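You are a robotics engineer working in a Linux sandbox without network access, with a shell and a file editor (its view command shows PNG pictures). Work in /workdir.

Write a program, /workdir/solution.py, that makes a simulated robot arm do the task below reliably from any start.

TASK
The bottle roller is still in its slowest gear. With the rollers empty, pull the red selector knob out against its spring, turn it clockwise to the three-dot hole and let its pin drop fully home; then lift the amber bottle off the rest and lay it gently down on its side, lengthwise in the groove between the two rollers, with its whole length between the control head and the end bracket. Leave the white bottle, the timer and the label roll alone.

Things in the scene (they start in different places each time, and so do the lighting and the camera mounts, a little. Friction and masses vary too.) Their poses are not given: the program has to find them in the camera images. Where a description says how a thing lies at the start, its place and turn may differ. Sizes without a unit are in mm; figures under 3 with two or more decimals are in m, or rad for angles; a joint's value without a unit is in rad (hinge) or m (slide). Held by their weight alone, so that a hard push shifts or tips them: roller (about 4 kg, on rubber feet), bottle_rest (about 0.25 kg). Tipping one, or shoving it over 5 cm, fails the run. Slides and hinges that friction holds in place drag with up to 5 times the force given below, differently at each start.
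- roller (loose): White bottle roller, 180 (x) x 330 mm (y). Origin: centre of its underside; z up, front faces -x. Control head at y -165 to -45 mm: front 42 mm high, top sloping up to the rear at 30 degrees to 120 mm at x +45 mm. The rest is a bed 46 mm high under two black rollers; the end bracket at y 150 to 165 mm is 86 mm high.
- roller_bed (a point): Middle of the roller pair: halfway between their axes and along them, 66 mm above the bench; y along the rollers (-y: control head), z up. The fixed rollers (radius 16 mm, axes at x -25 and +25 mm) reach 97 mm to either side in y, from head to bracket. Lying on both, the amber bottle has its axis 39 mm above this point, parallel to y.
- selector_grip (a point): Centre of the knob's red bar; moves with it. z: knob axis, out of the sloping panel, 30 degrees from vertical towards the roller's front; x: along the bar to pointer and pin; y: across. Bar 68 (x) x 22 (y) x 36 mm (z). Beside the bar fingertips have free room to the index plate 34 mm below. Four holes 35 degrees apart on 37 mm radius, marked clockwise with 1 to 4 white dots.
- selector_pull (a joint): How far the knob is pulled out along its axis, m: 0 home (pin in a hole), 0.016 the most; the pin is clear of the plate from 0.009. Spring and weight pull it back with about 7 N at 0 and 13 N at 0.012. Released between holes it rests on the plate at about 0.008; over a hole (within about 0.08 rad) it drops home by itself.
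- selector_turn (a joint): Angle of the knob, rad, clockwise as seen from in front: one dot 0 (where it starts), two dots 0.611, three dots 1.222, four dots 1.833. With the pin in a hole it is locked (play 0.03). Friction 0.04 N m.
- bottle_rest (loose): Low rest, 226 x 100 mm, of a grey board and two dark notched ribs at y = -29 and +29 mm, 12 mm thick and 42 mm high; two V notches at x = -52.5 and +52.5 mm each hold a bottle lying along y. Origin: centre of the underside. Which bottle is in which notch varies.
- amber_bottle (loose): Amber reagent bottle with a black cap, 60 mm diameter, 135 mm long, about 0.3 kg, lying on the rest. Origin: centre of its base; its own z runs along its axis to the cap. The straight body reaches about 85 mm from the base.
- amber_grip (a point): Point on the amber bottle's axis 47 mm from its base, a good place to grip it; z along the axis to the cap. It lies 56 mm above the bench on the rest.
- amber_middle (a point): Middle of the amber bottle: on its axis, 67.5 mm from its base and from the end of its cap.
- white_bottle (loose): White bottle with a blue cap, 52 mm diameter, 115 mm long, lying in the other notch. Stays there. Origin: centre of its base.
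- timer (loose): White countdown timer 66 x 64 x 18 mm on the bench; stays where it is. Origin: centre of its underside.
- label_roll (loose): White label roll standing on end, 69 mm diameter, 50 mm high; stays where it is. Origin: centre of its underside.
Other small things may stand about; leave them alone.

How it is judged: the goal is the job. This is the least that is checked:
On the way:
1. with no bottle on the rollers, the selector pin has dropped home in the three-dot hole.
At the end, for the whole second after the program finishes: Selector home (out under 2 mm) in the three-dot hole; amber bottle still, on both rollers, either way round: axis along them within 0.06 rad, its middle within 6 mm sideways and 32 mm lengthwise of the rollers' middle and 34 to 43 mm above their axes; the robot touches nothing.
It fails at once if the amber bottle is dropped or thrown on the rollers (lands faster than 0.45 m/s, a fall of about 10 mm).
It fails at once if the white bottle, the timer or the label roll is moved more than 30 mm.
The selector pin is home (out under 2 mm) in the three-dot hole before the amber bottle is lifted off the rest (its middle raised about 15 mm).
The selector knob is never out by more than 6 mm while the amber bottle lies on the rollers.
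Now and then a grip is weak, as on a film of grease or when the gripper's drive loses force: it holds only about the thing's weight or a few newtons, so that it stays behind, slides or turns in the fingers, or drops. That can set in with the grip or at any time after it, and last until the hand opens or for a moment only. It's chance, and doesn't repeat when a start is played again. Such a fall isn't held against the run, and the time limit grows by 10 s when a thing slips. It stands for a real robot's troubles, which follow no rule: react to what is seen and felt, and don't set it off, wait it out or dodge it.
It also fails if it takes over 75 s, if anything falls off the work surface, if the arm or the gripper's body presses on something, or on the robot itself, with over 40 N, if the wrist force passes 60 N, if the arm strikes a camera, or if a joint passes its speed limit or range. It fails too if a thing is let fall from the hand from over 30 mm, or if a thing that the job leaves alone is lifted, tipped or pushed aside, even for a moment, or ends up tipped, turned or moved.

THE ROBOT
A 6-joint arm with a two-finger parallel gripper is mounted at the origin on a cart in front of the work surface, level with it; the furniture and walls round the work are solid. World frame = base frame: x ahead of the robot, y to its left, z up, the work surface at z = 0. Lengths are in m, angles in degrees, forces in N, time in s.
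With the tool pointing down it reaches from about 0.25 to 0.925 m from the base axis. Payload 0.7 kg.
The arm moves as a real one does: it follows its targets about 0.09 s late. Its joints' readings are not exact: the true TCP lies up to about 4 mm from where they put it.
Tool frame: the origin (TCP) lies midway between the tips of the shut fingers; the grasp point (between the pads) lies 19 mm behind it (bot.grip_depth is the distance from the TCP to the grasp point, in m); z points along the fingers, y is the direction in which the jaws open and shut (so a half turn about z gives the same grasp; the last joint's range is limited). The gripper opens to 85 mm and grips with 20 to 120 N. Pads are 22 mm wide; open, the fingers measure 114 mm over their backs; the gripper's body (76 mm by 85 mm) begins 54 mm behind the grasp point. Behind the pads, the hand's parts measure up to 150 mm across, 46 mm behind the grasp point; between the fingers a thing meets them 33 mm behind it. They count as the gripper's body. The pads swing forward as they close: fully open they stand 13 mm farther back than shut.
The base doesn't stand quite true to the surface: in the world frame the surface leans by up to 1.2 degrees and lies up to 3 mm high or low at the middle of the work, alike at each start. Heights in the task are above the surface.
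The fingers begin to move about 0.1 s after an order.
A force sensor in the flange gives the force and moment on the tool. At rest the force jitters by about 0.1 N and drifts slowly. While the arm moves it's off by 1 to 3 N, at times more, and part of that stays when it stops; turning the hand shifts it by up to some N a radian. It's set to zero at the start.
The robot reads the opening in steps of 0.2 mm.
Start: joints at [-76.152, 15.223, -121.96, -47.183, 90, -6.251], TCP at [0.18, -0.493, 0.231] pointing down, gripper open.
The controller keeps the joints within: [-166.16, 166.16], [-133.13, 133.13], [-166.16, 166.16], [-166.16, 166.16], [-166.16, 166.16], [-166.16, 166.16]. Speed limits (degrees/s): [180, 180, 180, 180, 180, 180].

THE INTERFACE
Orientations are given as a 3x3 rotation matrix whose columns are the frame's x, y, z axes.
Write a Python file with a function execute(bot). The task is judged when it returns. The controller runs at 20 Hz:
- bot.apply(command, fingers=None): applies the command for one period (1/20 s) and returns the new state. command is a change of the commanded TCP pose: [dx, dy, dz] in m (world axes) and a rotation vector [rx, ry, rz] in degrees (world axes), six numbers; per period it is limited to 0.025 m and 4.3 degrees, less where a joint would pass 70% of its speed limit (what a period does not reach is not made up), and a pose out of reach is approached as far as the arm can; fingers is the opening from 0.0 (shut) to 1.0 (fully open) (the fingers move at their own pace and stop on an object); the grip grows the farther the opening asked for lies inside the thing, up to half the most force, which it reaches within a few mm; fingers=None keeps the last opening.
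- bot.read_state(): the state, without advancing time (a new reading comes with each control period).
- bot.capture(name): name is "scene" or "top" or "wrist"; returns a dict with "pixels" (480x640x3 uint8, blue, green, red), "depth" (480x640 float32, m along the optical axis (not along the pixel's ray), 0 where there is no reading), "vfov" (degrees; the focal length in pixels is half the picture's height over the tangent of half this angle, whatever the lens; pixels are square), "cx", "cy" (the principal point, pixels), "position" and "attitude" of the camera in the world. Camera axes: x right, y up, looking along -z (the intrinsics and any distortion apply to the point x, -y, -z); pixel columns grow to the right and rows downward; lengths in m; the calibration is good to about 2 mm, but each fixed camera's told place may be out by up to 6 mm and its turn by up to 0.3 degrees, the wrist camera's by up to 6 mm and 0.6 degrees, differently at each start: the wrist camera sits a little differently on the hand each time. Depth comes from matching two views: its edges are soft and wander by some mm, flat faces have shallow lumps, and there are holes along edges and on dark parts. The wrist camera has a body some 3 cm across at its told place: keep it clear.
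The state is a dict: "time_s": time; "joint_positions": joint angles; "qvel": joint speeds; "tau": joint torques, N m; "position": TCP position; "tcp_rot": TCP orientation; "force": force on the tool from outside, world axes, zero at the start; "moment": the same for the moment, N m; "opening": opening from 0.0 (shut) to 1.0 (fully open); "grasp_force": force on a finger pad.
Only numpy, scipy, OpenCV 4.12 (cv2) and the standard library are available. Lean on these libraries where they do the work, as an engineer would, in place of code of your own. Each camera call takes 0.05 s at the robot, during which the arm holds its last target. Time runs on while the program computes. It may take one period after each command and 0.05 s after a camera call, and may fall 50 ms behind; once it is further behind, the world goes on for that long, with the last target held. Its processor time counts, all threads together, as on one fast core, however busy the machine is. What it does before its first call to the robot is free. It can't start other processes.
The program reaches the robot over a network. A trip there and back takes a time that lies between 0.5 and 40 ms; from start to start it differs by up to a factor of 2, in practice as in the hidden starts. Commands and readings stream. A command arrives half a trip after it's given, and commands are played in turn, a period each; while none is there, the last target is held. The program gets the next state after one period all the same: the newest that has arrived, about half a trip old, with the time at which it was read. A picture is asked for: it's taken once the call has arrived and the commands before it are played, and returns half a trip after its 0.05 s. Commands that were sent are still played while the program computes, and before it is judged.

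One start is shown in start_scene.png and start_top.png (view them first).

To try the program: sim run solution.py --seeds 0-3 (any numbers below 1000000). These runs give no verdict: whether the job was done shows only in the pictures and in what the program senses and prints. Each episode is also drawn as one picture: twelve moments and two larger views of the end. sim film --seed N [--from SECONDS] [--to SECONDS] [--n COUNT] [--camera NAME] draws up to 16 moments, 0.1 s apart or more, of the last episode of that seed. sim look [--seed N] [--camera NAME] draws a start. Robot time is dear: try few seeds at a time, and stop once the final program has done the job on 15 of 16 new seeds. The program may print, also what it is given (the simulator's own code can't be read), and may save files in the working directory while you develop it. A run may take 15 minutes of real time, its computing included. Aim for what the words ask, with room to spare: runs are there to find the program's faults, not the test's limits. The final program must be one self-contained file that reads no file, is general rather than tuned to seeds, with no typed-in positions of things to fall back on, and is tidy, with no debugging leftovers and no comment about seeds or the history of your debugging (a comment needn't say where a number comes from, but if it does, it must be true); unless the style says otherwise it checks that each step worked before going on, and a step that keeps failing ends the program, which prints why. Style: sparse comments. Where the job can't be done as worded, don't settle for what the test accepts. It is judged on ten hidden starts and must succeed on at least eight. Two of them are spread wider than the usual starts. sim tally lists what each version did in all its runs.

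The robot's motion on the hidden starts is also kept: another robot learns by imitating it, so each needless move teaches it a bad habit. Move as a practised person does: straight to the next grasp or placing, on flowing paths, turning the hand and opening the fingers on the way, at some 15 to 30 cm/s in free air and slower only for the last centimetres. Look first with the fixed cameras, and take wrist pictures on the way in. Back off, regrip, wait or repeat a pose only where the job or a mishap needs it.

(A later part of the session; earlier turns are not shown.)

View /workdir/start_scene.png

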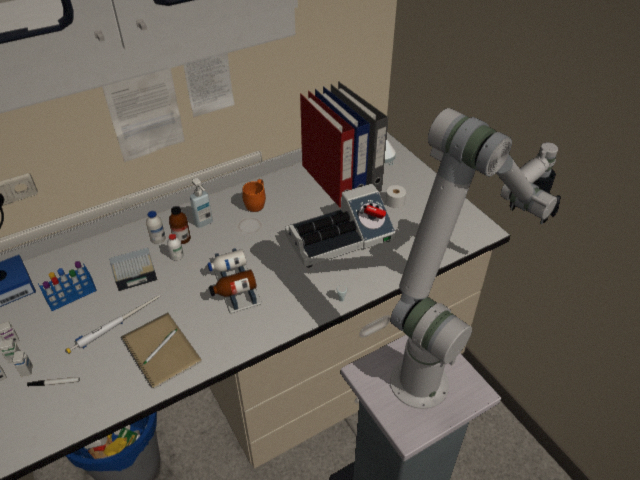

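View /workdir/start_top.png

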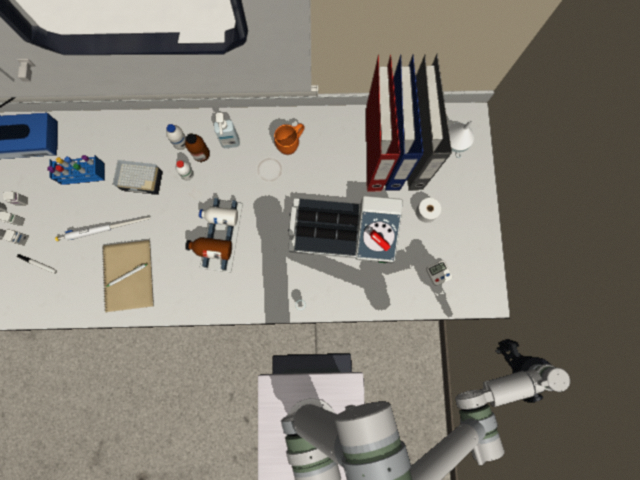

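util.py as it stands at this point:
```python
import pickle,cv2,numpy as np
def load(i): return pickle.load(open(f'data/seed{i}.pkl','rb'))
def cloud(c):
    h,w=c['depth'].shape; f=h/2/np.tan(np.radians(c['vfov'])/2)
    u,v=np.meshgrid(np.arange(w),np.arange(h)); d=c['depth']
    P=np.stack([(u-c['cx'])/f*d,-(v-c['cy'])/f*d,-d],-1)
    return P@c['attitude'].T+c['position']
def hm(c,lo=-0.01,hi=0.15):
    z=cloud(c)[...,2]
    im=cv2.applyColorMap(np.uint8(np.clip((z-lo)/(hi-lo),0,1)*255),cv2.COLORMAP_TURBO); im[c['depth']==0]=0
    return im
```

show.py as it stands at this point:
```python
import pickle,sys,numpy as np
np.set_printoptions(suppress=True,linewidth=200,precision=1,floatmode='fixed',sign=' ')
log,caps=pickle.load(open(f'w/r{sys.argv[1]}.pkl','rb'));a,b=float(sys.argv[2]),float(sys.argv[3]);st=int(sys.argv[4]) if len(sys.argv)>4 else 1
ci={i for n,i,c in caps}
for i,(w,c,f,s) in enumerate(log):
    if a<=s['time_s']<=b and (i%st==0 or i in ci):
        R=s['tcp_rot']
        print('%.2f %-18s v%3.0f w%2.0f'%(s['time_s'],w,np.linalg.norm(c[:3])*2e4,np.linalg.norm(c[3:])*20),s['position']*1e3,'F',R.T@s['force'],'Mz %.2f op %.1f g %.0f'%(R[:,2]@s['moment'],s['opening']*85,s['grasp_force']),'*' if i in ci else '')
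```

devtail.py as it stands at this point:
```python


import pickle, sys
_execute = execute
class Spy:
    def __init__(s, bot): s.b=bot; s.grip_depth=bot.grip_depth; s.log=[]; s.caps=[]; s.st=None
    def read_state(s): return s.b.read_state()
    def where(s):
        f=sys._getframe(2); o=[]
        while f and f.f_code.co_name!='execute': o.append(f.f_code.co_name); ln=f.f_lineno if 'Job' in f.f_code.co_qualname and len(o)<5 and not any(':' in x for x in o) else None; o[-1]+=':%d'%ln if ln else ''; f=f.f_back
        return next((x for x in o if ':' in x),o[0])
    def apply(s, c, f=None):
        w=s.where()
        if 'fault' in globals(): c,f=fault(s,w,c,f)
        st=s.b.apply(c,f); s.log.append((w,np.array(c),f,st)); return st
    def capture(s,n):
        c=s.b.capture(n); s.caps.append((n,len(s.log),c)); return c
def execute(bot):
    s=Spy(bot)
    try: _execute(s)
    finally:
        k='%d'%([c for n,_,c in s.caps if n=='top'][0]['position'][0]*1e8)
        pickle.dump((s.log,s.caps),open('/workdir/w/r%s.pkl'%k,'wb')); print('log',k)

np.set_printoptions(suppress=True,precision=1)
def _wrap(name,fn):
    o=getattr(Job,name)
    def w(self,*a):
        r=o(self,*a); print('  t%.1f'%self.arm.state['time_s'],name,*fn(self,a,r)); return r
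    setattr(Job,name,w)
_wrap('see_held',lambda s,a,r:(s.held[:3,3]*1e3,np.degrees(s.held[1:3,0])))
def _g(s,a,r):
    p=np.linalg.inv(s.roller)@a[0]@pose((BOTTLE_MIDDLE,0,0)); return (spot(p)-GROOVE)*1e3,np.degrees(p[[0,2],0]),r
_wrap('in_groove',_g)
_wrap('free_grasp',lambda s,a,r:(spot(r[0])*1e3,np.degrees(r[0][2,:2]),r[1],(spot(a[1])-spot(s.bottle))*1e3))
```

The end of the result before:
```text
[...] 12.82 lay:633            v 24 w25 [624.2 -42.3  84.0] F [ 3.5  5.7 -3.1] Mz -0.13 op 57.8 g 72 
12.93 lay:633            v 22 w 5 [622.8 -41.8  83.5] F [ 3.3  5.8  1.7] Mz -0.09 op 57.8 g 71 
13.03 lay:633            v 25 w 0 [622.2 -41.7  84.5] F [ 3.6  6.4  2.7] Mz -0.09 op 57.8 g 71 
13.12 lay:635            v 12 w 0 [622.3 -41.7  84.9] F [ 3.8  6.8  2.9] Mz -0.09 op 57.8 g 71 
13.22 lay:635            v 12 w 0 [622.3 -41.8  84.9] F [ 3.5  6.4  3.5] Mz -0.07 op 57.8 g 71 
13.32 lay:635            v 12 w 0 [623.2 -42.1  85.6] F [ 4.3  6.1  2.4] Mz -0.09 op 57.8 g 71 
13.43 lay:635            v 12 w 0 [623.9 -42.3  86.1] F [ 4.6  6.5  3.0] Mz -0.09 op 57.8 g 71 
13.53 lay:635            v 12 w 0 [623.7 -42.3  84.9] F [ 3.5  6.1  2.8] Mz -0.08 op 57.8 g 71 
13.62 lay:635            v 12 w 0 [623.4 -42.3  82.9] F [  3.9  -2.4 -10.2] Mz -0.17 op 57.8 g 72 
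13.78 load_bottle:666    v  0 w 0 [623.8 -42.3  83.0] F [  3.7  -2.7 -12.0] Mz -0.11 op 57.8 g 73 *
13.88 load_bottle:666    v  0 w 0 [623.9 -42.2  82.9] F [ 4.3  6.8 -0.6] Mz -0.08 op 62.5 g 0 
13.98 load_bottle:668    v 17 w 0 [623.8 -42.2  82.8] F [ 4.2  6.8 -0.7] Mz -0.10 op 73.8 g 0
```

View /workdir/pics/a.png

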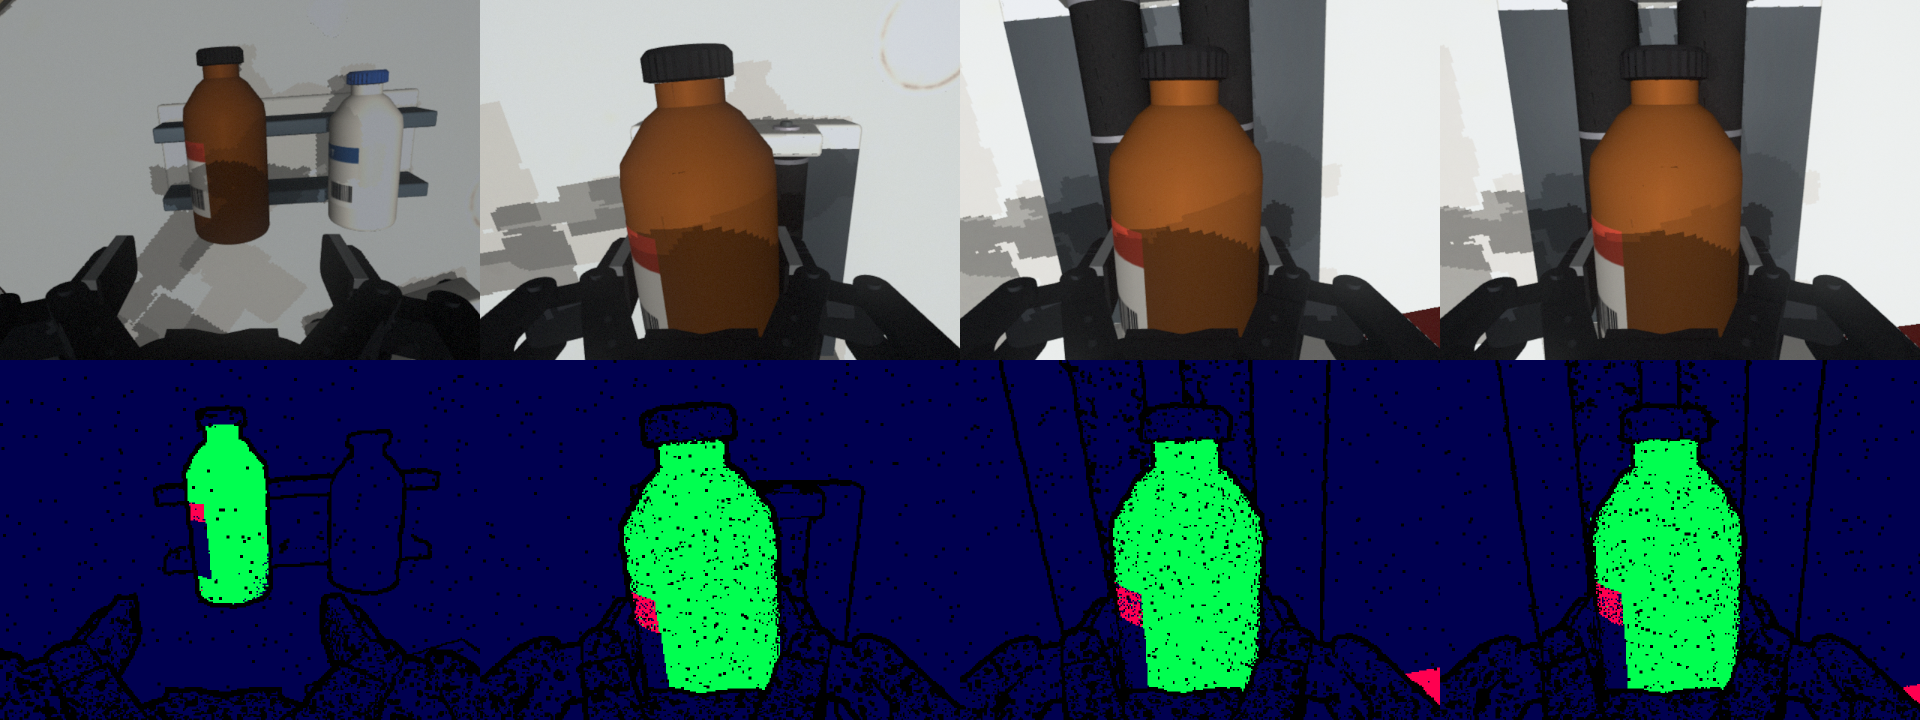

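```bash
cd /workdir; cat >> devtail.py <<'E'
E
sed -i "s/    try: _execute(s)/    try: _execute(s); s.capture('top')/" devtail.py
cat > mkfault.py <<'E'
import sys
from util import load
plans=eval(sys.argv[1])
keys={'%d'%(load(i)['top']['position'][0]*1e8):v for i,v in plans.items()}
open('dev.py','w').write(open('solution.py').read()+open('devtail.py').read()+'''
PL=%r
def fault(s,w,c,f):
    k='%%d'%%([c for n,_,c in s.caps if n=='top'][0]['position'][0]*1e8)
    if f is not None: s.lastf=f
    if k not in PL: return c,f
    name,start,dur,gap=PL[k]
    if not hasattr(s,'n'): s.n=0
    if w.startswith(name) or s.n>=start:
        s.n+=1
        if s.n==start: print('  FAULT',PL[k],s.log[-1][3]['time_s'])
        if start<=s.n<start+dur: return c,max(gap/85,s.lastf)
    return c,s.lastf
'''%keys)
E
python3 mkfault.py "{2:('work_knob',1,14,22.6),3:('work_knob',19,30,22.6),5:('work_knob',19,2,23.5),6:('carry',1,10,61),7:('carry',15,4,64),8:('carry',26,4,64),9:('carry',8,4,64)}"; sim run dev.py --seeds 2,3,5,6,7,8,9
```

```text
seed 2: ran (16.35 s, 0.15 s of it while the program computed)
  peaks (forces smoothed over 0.04 s; joint_speed as a share of its limit): {'wrist_N': 16.17, 'joint_speed': 0.34}
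  printed:
      FAULT ('work_knob', 1, 14, 22.6) 3.2333
    selector turned 0.00 rad, out -0.6 mm
    selector turned 1.21 rad, out -0.5 mm
      t9.8 free_grasp [525.9 271.9  37.1] [ 0.3 -0.7] 0.085 [-7.9 -2.3 -7.3]
      t12.6 see_held [ -0.3   0.1 -16.3] [0.1 0.3]
      t14.0 see_held [ -0.2   0.1 -16.4] [-0.1  0.5]
      t14.0 in_groove [ 0.7 -0.8 -0.4] [-0.1 -0.2] True
      t14.9 in_groove [-1.7 -0.8 -2.8] [-0.2 -0.4] True
      t14.9 in_groove [-1.7 -0.8 -2.8] [-0.2 -0.4] True
    the amber bottle lies in the groove
    log 28388173
seed 3: ran (16.82 s, 0.14 s of it while the program computed)
  peaks (forces smoothed over 0.04 s; joint_speed as a share of its limit): {'wrist_N': 19.56, 'joint_speed': 0.34}
  printed:
      FAULT ('work_knob', 19, 30, 22.6) 4.2333
    selector turned 0.26 rad, out 7.5 mm
    selector turned 1.21 rad, out -0.4 mm
      t10.3 free_grasp [617.9 188.6  40.1] [ 0.4 -0.6] 0.085 [-3.1  5.8  0.4]
      t12.9 see_held [  1.    0.1 -17.4] [-0.1  0.3]
      t14.4 see_held [  0.9  -0.  -17.5] [-0.2  0.4]
      t14.4 in_groove [ 0.2 -1.2 -1.4] [-0.  -0.2] True
      t15.4 in_groove [-0.3 -1.1 -1.7] [ 0.  -0.3] True
      t15.4 in_groove [-0.3 -1.1 -1.7] [ 0.  -0.3] True
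    the amber bottle lies in the groove
    log 29912717
seed 5: ran (16.47 s, 0.16 s of it while the program computed)
  peaks (forces smoothed over 0.04 s; joint_speed as a share of its limit): {'wrist_N': 15.88, 'joint_speed': 0.34}
  printed:
      FAULT ('work_knob', 19, 2, 23.5) 4.3917
    selector turned 0.20 rad, out 7.0 mm
    selector turned 1.22 rad, out -0.7 mm
      t9.9 free_grasp [433.8 260.3  37.6] [ 0.5 -0.6] 0.085 [-3.2 -0.1 -2.9]
      t12.7 see_held [ -0.2   0.  -15.9] [0.  0.2]
      t14.1 see_held [ -0.   -0.1 -16.1] [0.2 0.6]
      t14.1 in_groove [ 0.5 -0.6 -1. ] [ 0.2 -0.3] True
      t15.0 in_groove [-1.6 -0.6 -2.8] [ 0.7 -0.3] True
      t15.0 in_groove [-1.6 -0.6 -2.8] [ 0.7 -0.3] True
    the amber bottle lies in the groove
    log 27421689
seed 6: ran (18.92 s, 0.13 s of it while the program computed)
  peaks (forces smoothed over 0.04 s; joint_speed as a share of its limit): {'wrist_N': 16.79, 'joint_speed': 0.33}
  printed:
    selector turned 1.19 rad, out -0.6 mm
      t8.3 free_grasp [615.8 268.   41.3] [ 0.5 -0.6] 0.085 [-4.5  2.8 -0.8]
      FAULT ('carry', 1, 10, 61) 9.575
      t11.0 in_groove [ 16.3 332.3 -52.3] [ 8.8 -0.4] False
      t11.5 in_groove [ 16.1 332.1 -52.2] [ 8.9 -0.2] False
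    the amber bottle is not in the groove; picking it up again
      t12.1 free_grasp [615.9 267.6  41.6] [ 0.6 -0.6] 0.085 [-4.4  2.3 -0.4]
      t14.9 see_held [  0.8   0.1 -17.7] [0.1 0.1]
      t16.5 see_held [  0.7   0.1 -17.7] [0.1 0.8]
      t16.5 in_groove [ 0.7 -1.2 -2.1] [ 0.  -0.7] True
      t17.5 in_groove [ 0.1 -1.1 -2.5] [-0.3 -1. ] True
      t17.5 in_groove [ 0.1 -1.1 -2.5] [-0.3 -1. ] True
    the amber bottle lies in the groove
    log 28199767
seed 7: ran (20.33 s, 0.15 s of it while the program computed)
  peaks (forces smoothed over 0.04 s; joint_speed as a share of its limit): {'wrist_N': 18.08, 'joint_speed': 0.5}
  printed:
    selector turned 1.21 rad, out -0.6 mm
      t8.3 free_grasp [552.8 263.2  41.7] [ 0.3 -0.8] 0.085 [-2.7 -2.7 -3.3]
      FAULT ('carry', 15, 4, 64) 10.225
      t11.3 in_groove [-116.5  139.5  -77.3] [-56.2  -0.9] False
      t12.3 in_groove [-117.2  147.   -76.9] [-56.3   0.1] False
    the amber bottle is not in the groove; picking it up again
      t13.7 free_grasp [512.7 188.7  14.9] [-0.1 -0.8] 0.07 [-42.9 -77.3 -30.1]
      t16.4 see_held [  1.2  -0.2 -17.4] [0.1 0.1]
      t17.9 see_held [  1.3  -0.3 -17.5] [0.1 0.2]
      t17.9 in_groove [ 1.  -0.6 -1.6] [-0.  -0.3] True
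      t18.9 in_groove [ 1.  -0.7 -1.6] [ 0.2 -0.5] True
      t18.9 in_groove [ 1.  -0.7 -1.6] [ 0.2 -0.5] True
    the amber bottle lies in the groove
    log 29889915
seed 8: ran (16.06 s, 0.13 s of it while the program computed)
  peaks (forces smoothed over 0.04 s; joint_speed as a share of its limit): {'wrist_N': 24.68, 'joint_speed': 0.34}
  printed:
    selector turned 1.22 rad, out -0.4 mm
      t8.4 free_grasp [568.1 332.7  42.2] [ 0.5 -0.4] 0.085 [-1.3  1.  -3.1]
      FAULT ('carry', 26, 4, 64) 10.9083
      t11.1 see_held [ -0.    0.  -17.5] [-0.  0.]
      t12.1 in_groove [-0.5 34.8 -1.7] [-1.3  0. ] False
      t12.6 in_groove [-0.6 34.6 -1.8] [-1.1  0. ] False
    the amber bottle is not in the groove; picking it up again
      t13.1 free_grasp [563.9  45.3  86.9] [ 0.8 -0.3] 0.085 [  -5.5 -286.6   41.6]
    stopped: the bottle keeps catching on something
    log 27308080
seed 9: ran (18.64 s, 0.16 s of it while the program computed)
  peaks (forces smoothed over 0.04 s; joint_speed as a share of its limit): {'wrist_N': 15.88, 'joint_speed': 0.39}
  printed:
    selector turned 1.23 rad, out -0.4 mm
      t8.2 free_grasp [598.9 210.1  40.6] [ 0.9 -0.1] 0.085 [-11.5  -1.4   4.4]
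      FAULT ('carry', 8, 4, 64) 9.8917
      t10.9 in_groove [ 74.7 256.3 -51.3] [27.6 -0.4] False
      t11.5 in_groove [ 74.7 256.3 -51.3] [27.7 -0.5] False
    the amber bottle is not in the groove; picking it up again
      t12.2 free_grasp [596.6 203.1  40.3] [ 0.5 -0.2] 0.085 [-13.8  -8.3   4.1]
      t14.8 see_held [ -0.6  -0.2 -17.5] [0.1 0.2]
      t16.3 see_held [ -0.5  -0.3 -17.5] [0.3 0.2]
      t16.3 in_groove [ 0.1 -0.8 -1.1] [0.2 0. ] True
      t17.2 in_groove [-0.7  0.1 -2.2] [ 0.  -0.2] True
      t17.2 in_groove [-0.7  0.1 -2.2] [ 0.  -0.2] True
    the amber bottle lies in the groove
    log 27181559
seed 2 drawn, picture: /workdir/pics/film_46_2.png
seed 3 drawn, picture: /workdir/pics/film_46_3.png
seed 5 drawn, picture: /workdir/pics/film_46_5.png
seed 6 drawn, picture: /workdir/pics/film_46_6.png
seed 7 drawn, picture: /workdir/pics/film_46_7.png
seed 8 drawn, picture: /workdir/pics/film_46_8.png
seed 9 drawn, picture: /workdir/pics/film_46_9.png
7 run
```

```bash
cd /workdir; python3 show.py 27308080 13 17; python3 show.py 29889915 10 14.5 2
```

View /workdir/pics/film_46_8.png

View /workdir/pics/film_46_7.png

```text
13.02 travel:458         v 42 w 1 [ 564.8   48.2  174.2] F [ 6.4  9.4  1.5] Mz -0.04 op 85.0 g 0 
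13.07 travel:458         v 14 w 0 [ 564.8   47.6  178.9] F [ 7.5  9.0  0.4] Mz -0.04 op 85.0 g 0 
13.18 pick:576           v 17 w 0 [ 564.6   46.0  183.3] F [ 8.0  8.9  0.8] Mz -0.05 op 85.0 g 0 *
13.23 pick:576           v 50 w 0 [ 564.6   45.5  183.3] F [ 7.8  8.9  1.5] Mz -0.05 op 85.0 g 0 
13.28 pick:576           v 83 w 0 [ 564.7   45.1  183.3] F [ 8.9  8.5  0.8] Mz -0.04 op 85.0 g 0 
13.33 pick:576           v117 w 0 [ 566.1   44.8  183.0] F [ 8.5  9.2  0.1] Mz -0.05 op 85.0 g 0 
13.38 pick:576           v137 w 0 [ 567.7   44.5  180.5] F [ 8.1  7.6 -1.4] Mz -0.04 op 85.0 g 0 
13.43 pick:576           v137 w 0 [ 567.7   44.3  174.7] F [ 7.8  8.3 -1.4] Mz -0.05 op 85.0 g 0 
13.48 pick:576           v137 w 0 [ 567.3   44.3  167.4] F [ 7.0  7.0 -0.6] Mz -0.03 op 85.0 g 0 
13.53 pick:576           v137 w 0 [ 567.0   44.3  160.0] F [ 5.8  9.9  0.1] Mz -0.05 op 85.0 g 0 
13.58 pick:576           v137 w 0 [ 566.9   44.4  152.8] F [ 8.1  8.6 -0.3] Mz -0.03 op 85.0 g 0 
13.63 pick:576           v137 w 0 [ 566.9   44.4  145.7] F [ 7.3  9.7 -0.7] Mz -0.03 op 85.0 g 0 
13.68 pick:576           v137 w 0 [ 566.9   44.4  138.8] F [ 8.1  9.1  0.1] Mz -0.04 op 85.0 g 0 
13.73 pick:576           v137 w 0 [ 566.9   44.4  131.9] F [ 8.0  7.1 -0.0] Mz -0.03 op 85.0 g 0 
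13.78 pick:576           v137 w 0 [ 566.9   44.4  125.1] F [ 9.3  9.6 -1.3] Mz -0.04 op 85.0 g 0 
13.83 pick:576           v137 w 0 [ 566.9   44.4  118.2] F [ 7.8 10.3 -0.4] Mz -0.04 op 85.0 g 0 
13.88 pick:576           v117 w 0 [ 566.9   44.4  111.3] F [ 7.6  8.6 -0.4] Mz -0.04 op 85.0 g 0 
13.93 pick:576           v 83 w 0 [ 566.8   44.4  104.6] F [ 9.2  8.9 -1.0] Mz -0.04 op 85.0 g 0 
13.98 pick:576           v 50 w 0 [ 566.5   44.4   98.5] F [ 7.6  8.7  0.3] Mz -0.03 op 85.0 g 0 
14.03 pick:576           v 17 w 0 [ 566.1   44.4   93.7] F [ 8.6  7.7 -0.1] Mz -0.03 op 85.0 g 0 
14.08 pick:579           v  0 w 0 [ 565.5   44.5   90.4] F [ 8.8  7.1  1.1] Mz -0.03 op 85.0 g 0 
14.13 pick:579           v  0 w 0 [ 565.1   44.5   88.8] F [ 8.0  7.9  0.1] Mz -0.03 op 85.0 g 0 
14.18 pick:579           v  0 w 0 [ 565.0   44.5   88.4] F [ 7.5  8.8  0.0] Mz -0.05 op 81.5 g 0 
14.23 pick:579           v  0 w 0 [ 565.0   44.5   88.5] F [ 7.6  8.6  0.1] Mz -0.04 op 75.2 g 0 
14.28 pick:579           v  0 w 0 [ 564.9   44.5   88.4] F [ 7.5  8.9 -0.4] Mz -0.06 op 68.4 g 0 
14.33 pick:579           v  0 w 0 [ 564.7   44.5   88.4] F [ 7.9  8.9 -0.3] Mz -0.05 op 61.3 g 0 
14.38 pick:579           v  0 w 0 [ 564.5   44.5   88.4] F [  9.4  -6.7 -26.4] Mz -0.02 op 57.1 g 62 
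14.43 carry:619          v 17 w 0 [ 564.5   44.5   88.5] F [  8.3  -4.2 -20.2] Mz -0.02 op 57.1 g 61 
14.48 carry:619          v 12 w 2 [ 564.5   44.5   88.5] F [  8.6  -4.3 -20.1] Mz -0.02 op 57.1 g 61 
14.53 carry:619          v 16 w 0 [ 564.5   44.5   88.5] F [  8.5  -4.3 -20.4] Mz -0.02 op 57.1 g 61 
14.58 carry:619          v  7 w 1 [ 564.5   44.5   88.5] F [  8.8  -3.6 -18.1] Mz -0.01 op 56.8 g 61 
14.63 carry:619          v 17 w 0 [ 564.4   44.5   88.5] F [  8.5  -2.9 -16.1] Mz -0.02 op 56.8 g 60 
14.68 carry:619          v 11 w 0 [ 564.4   44.5   88.5] F [  8.4  -2.8 -14.6] Mz -0.02 op 56.8 g 60 
10.07 carry:619          v240 w14 [ 548.2  256.7  104.2] F [-1.5 -6.6  4.3] Mz -0.07 op 57.8 g 65 
10.18 carry:619          v195 w15 [ 551.0  246.2  127.4] F [-2.1 -4.6  2.0] Mz -0.06 op 57.8 g 65 
10.28 carry:619          v222 w17 [ 555.5  231.0  141.6] F [-1.7 -5.1  2.4] Mz -0.05 op 57.8 g 65 
10.38 carry:619          v271 w20 [ 561.0  210.8  146.7] F [-2.3 -6.7 -1.2] Mz -0.06 op 62.5 g 0 
10.47 carry:619          v271 w20 [ 564.2  184.7  145.5] F [-2.9 -4.0  1.6] Mz -0.05 op 63.9 g 0 
10.57 carry:619          v271 w20 [ 568.6  157.7  145.1] F [-1.9 -4.7 -2.2] Mz -0.07 op 59.4 g 0 
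10.68 carry:619          v270 w19 [ 573.1  130.9  145.1] F [-1.1 -6.2 -1.2] Mz -0.06 op 48.2 g 0 
10.78 load_bottle:666    v  0 w 0 [ 576.2  112.3  145.1] F [-4.9 -3.6 -0.7] Mz -0.05 op 47.9 g 0 
10.88 load_bottle:666    v  0 w 0 [ 575.6  115.1  145.1] F [-1.9 -4.6  0.1] Mz -0.06 op 52.6 g 0 
10.97 load_bottle:666    v  0 w 0 [ 575.5  115.7  145.1] F [-1.4 -4.1 -0.1] Mz -0.06 op 66.9 g 0 
11.07 load_bottle:668    v 50 w 0 [ 575.6  115.8  145.6] F [-1.4 -3.9  0.5] Mz -0.07 op 74.0 g 0 
11.18 load_bottle:668    v 84 w 0 [ 574.6  115.8  148.8] F [-1.4 -4.3  0.5] Mz -0.07 op 74.0 g 0 
11.28 load_bottle:668    v 17 w 0 [ 573.5  115.7  155.8] F [-2.1 -4.7 -0.5] Mz -0.06 op 74.0 g 0 
11.45 search:654         v  0 w 0 [ 575.4  115.9  161.5] F [-2.7 -3.9  0.7] Mz -0.06 op 74.0 g 0 *
11.50 search:654         v  0 w 0 [ 575.4  115.9  161.5] F [-2.6 -3.7  0.7] Mz -0.06 op 74.0 g 0 
11.60 search:654         v  0 w 0 [ 575.6  116.0  161.7] F [-3.2 -3.7  0.4] Mz -0.07 op 74.0 g 0 
11.70 search:654         v  0 w 0 [ 575.8  116.0  161.8] F [-2.7 -3.8  0.2] Mz -0.06 op 74.0 g 0 
11.80 search:654         v  0 w 0 [ 576.0  116.0  161.9] F [-3.0 -3.9  0.2] Mz -0.06 op 74.0 g 0 
11.91 search:654         v  0 w 0 [ 576.0  116.0  162.0] F [-2.4 -4.2  0.4] Mz -0.06 op 74.0 g 0 *
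11.96 search:654         v  0 w 0 [ 576.1  116.0  162.0] F [-2.6 -4.2  0.5] Mz -0.07 op 74.0 g 0 
12.06 search:654         v  0 w 0 [ 576.1  116.0  162.0] F [-2.5 -4.0  0.8] Mz -0.06 op 74.0 g 0 
12.16 search:654         v  0 w 0 [ 576.1  116.0  162.0] F [-2.6 -3.7  0.5] Mz -0.05 op 74.0 g 0 
12.26 search:654         v  0 w 0 [ 576.1  116.0  162.0] F [-2.7 -3.8  0.6] Mz -0.06 op 74.0 g 0 
12.38 travel:458         v 18 w 1 [ 576.1  116.0  161.7] F [-2.3 -4.6  0.2] Mz -0.07 op 74.0 g 0 *
12.43 travel:458         v 52 w 6 [ 576.1  116.0  161.5] F [-2.5 -4.6  0.7] Mz -0.06 op 74.0 g 0 
12.53 travel:458         v 83 w35 [ 575.1  118.2  161.2] F [-2.8 -4.0 -0.3] Mz -0.06 op 84.3 g 0 
12.62 travel:458         v 75 w54 [ 569.5  123.9  158.7] F [-0.2 -3.7 -0.1] Mz -0.05 op 85.0 g 0 
12.72 travel:458         v 99 w74 [ 564.0  129.8  158.1] F [-2.7 -4.4 -0.4] Mz -0.07 op 85.0 g 0 
12.82 travel:458         v106 w80 [ 557.7  136.7  158.2] F [-1.6 -4.0 -0.7] Mz -0.06 op 85.0 g 0 
12.93 travel:458         v106 w80 [ 550.6  144.5  158.2] F [-2.7 -5.2 -1.0] Mz -0.06 op 85.0 g 0 
13.03 travel:458         v106 w80 [ 543.4  152.5  158.0] F [-1.5 -2.8 -1.7] Mz -0.06 op 85.0 g 0 
13.12 travel:458         v106 w80 [ 536.5  160.2  156.2] F [-3.3 -3.2 -0.9] Mz -0.06 op 85.0 g 0 
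13.22 travel:458         v106 w80 [ 530.3  167.3  153.9] F [-4.0 -2.9  0.3] Mz -0.05 op 85.0 g 0 
13.32 travel:458         v106 w80 [ 525.6  173.3  149.1] F [-2.6 -0.4  1.3] Mz -0.06 op 85.0 g 0 
13.43 travel:458         v 86 w64 [ 521.9  177.3  140.2] F [-4.2 -1.9  0.7] Mz -0.04 op 85.0 g 0 
13.53 travel:458         v 79 w45 [ 519.7  179.4  131.1] F [-3.6 -1.4  1.0] Mz -0.05 op 85.0 g 0 
13.62 travel:458         v 86 w18 [ 518.9  180.4  123.2] F [-2.7 -1.8 -0.3] Mz -0.04 op 85.0 g 0 
13.72 travel:458         v 18 w 0 [ 518.4  180.8  115.0] F [-3.5 -1.0  1.3] Mz -0.05 op 85.0 g 0 
13.83 pick:576           v 17 w 0 [ 517.2  180.7  110.4] F [-2.5 -1.3 -0.4] Mz -0.03 op 85.0 g 0 *
13.88 pick:576           v 50 w 0 [ 517.0  180.8  110.1] F [-2.8 -1.4 -0.5] Mz -0.04 op 85.0 g 0 
13.98 pick:576           v117 w 1 [ 516.9  182.1  107.4] F [-2.3 -1.7 -0.6] Mz -0.04 op 74.0 g 0 
14.08 pick:576           v137 w 2 [ 515.8  184.5   97.6] F [-3.2 -1.4 -0.8] Mz -0.03 op 70.0 g 0 
14.18 pick:576           v137 w 2 [ 514.3  186.9   83.6] F [-3.4 -1.0 -1.5] Mz -0.04 op 70.0 g 0 
14.28 pick:576           v137 w 1 [ 513.6  188.2   69.5] F [-3.1 -2.3 -0.7] Mz -0.04 op 70.0 g 0 
14.38 pick:576           v137 w 0 [ 513.4  188.5   55.6] F [-2.4 -2.2  0.3] Mz -0.04 op 70.0 g 0 
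14.48 pick:576           v137 w 0 [ 513.4  188.6   41.9] F [-4.1 -1.5  0.3] Mz -0.05 op 70.0 g 0
```

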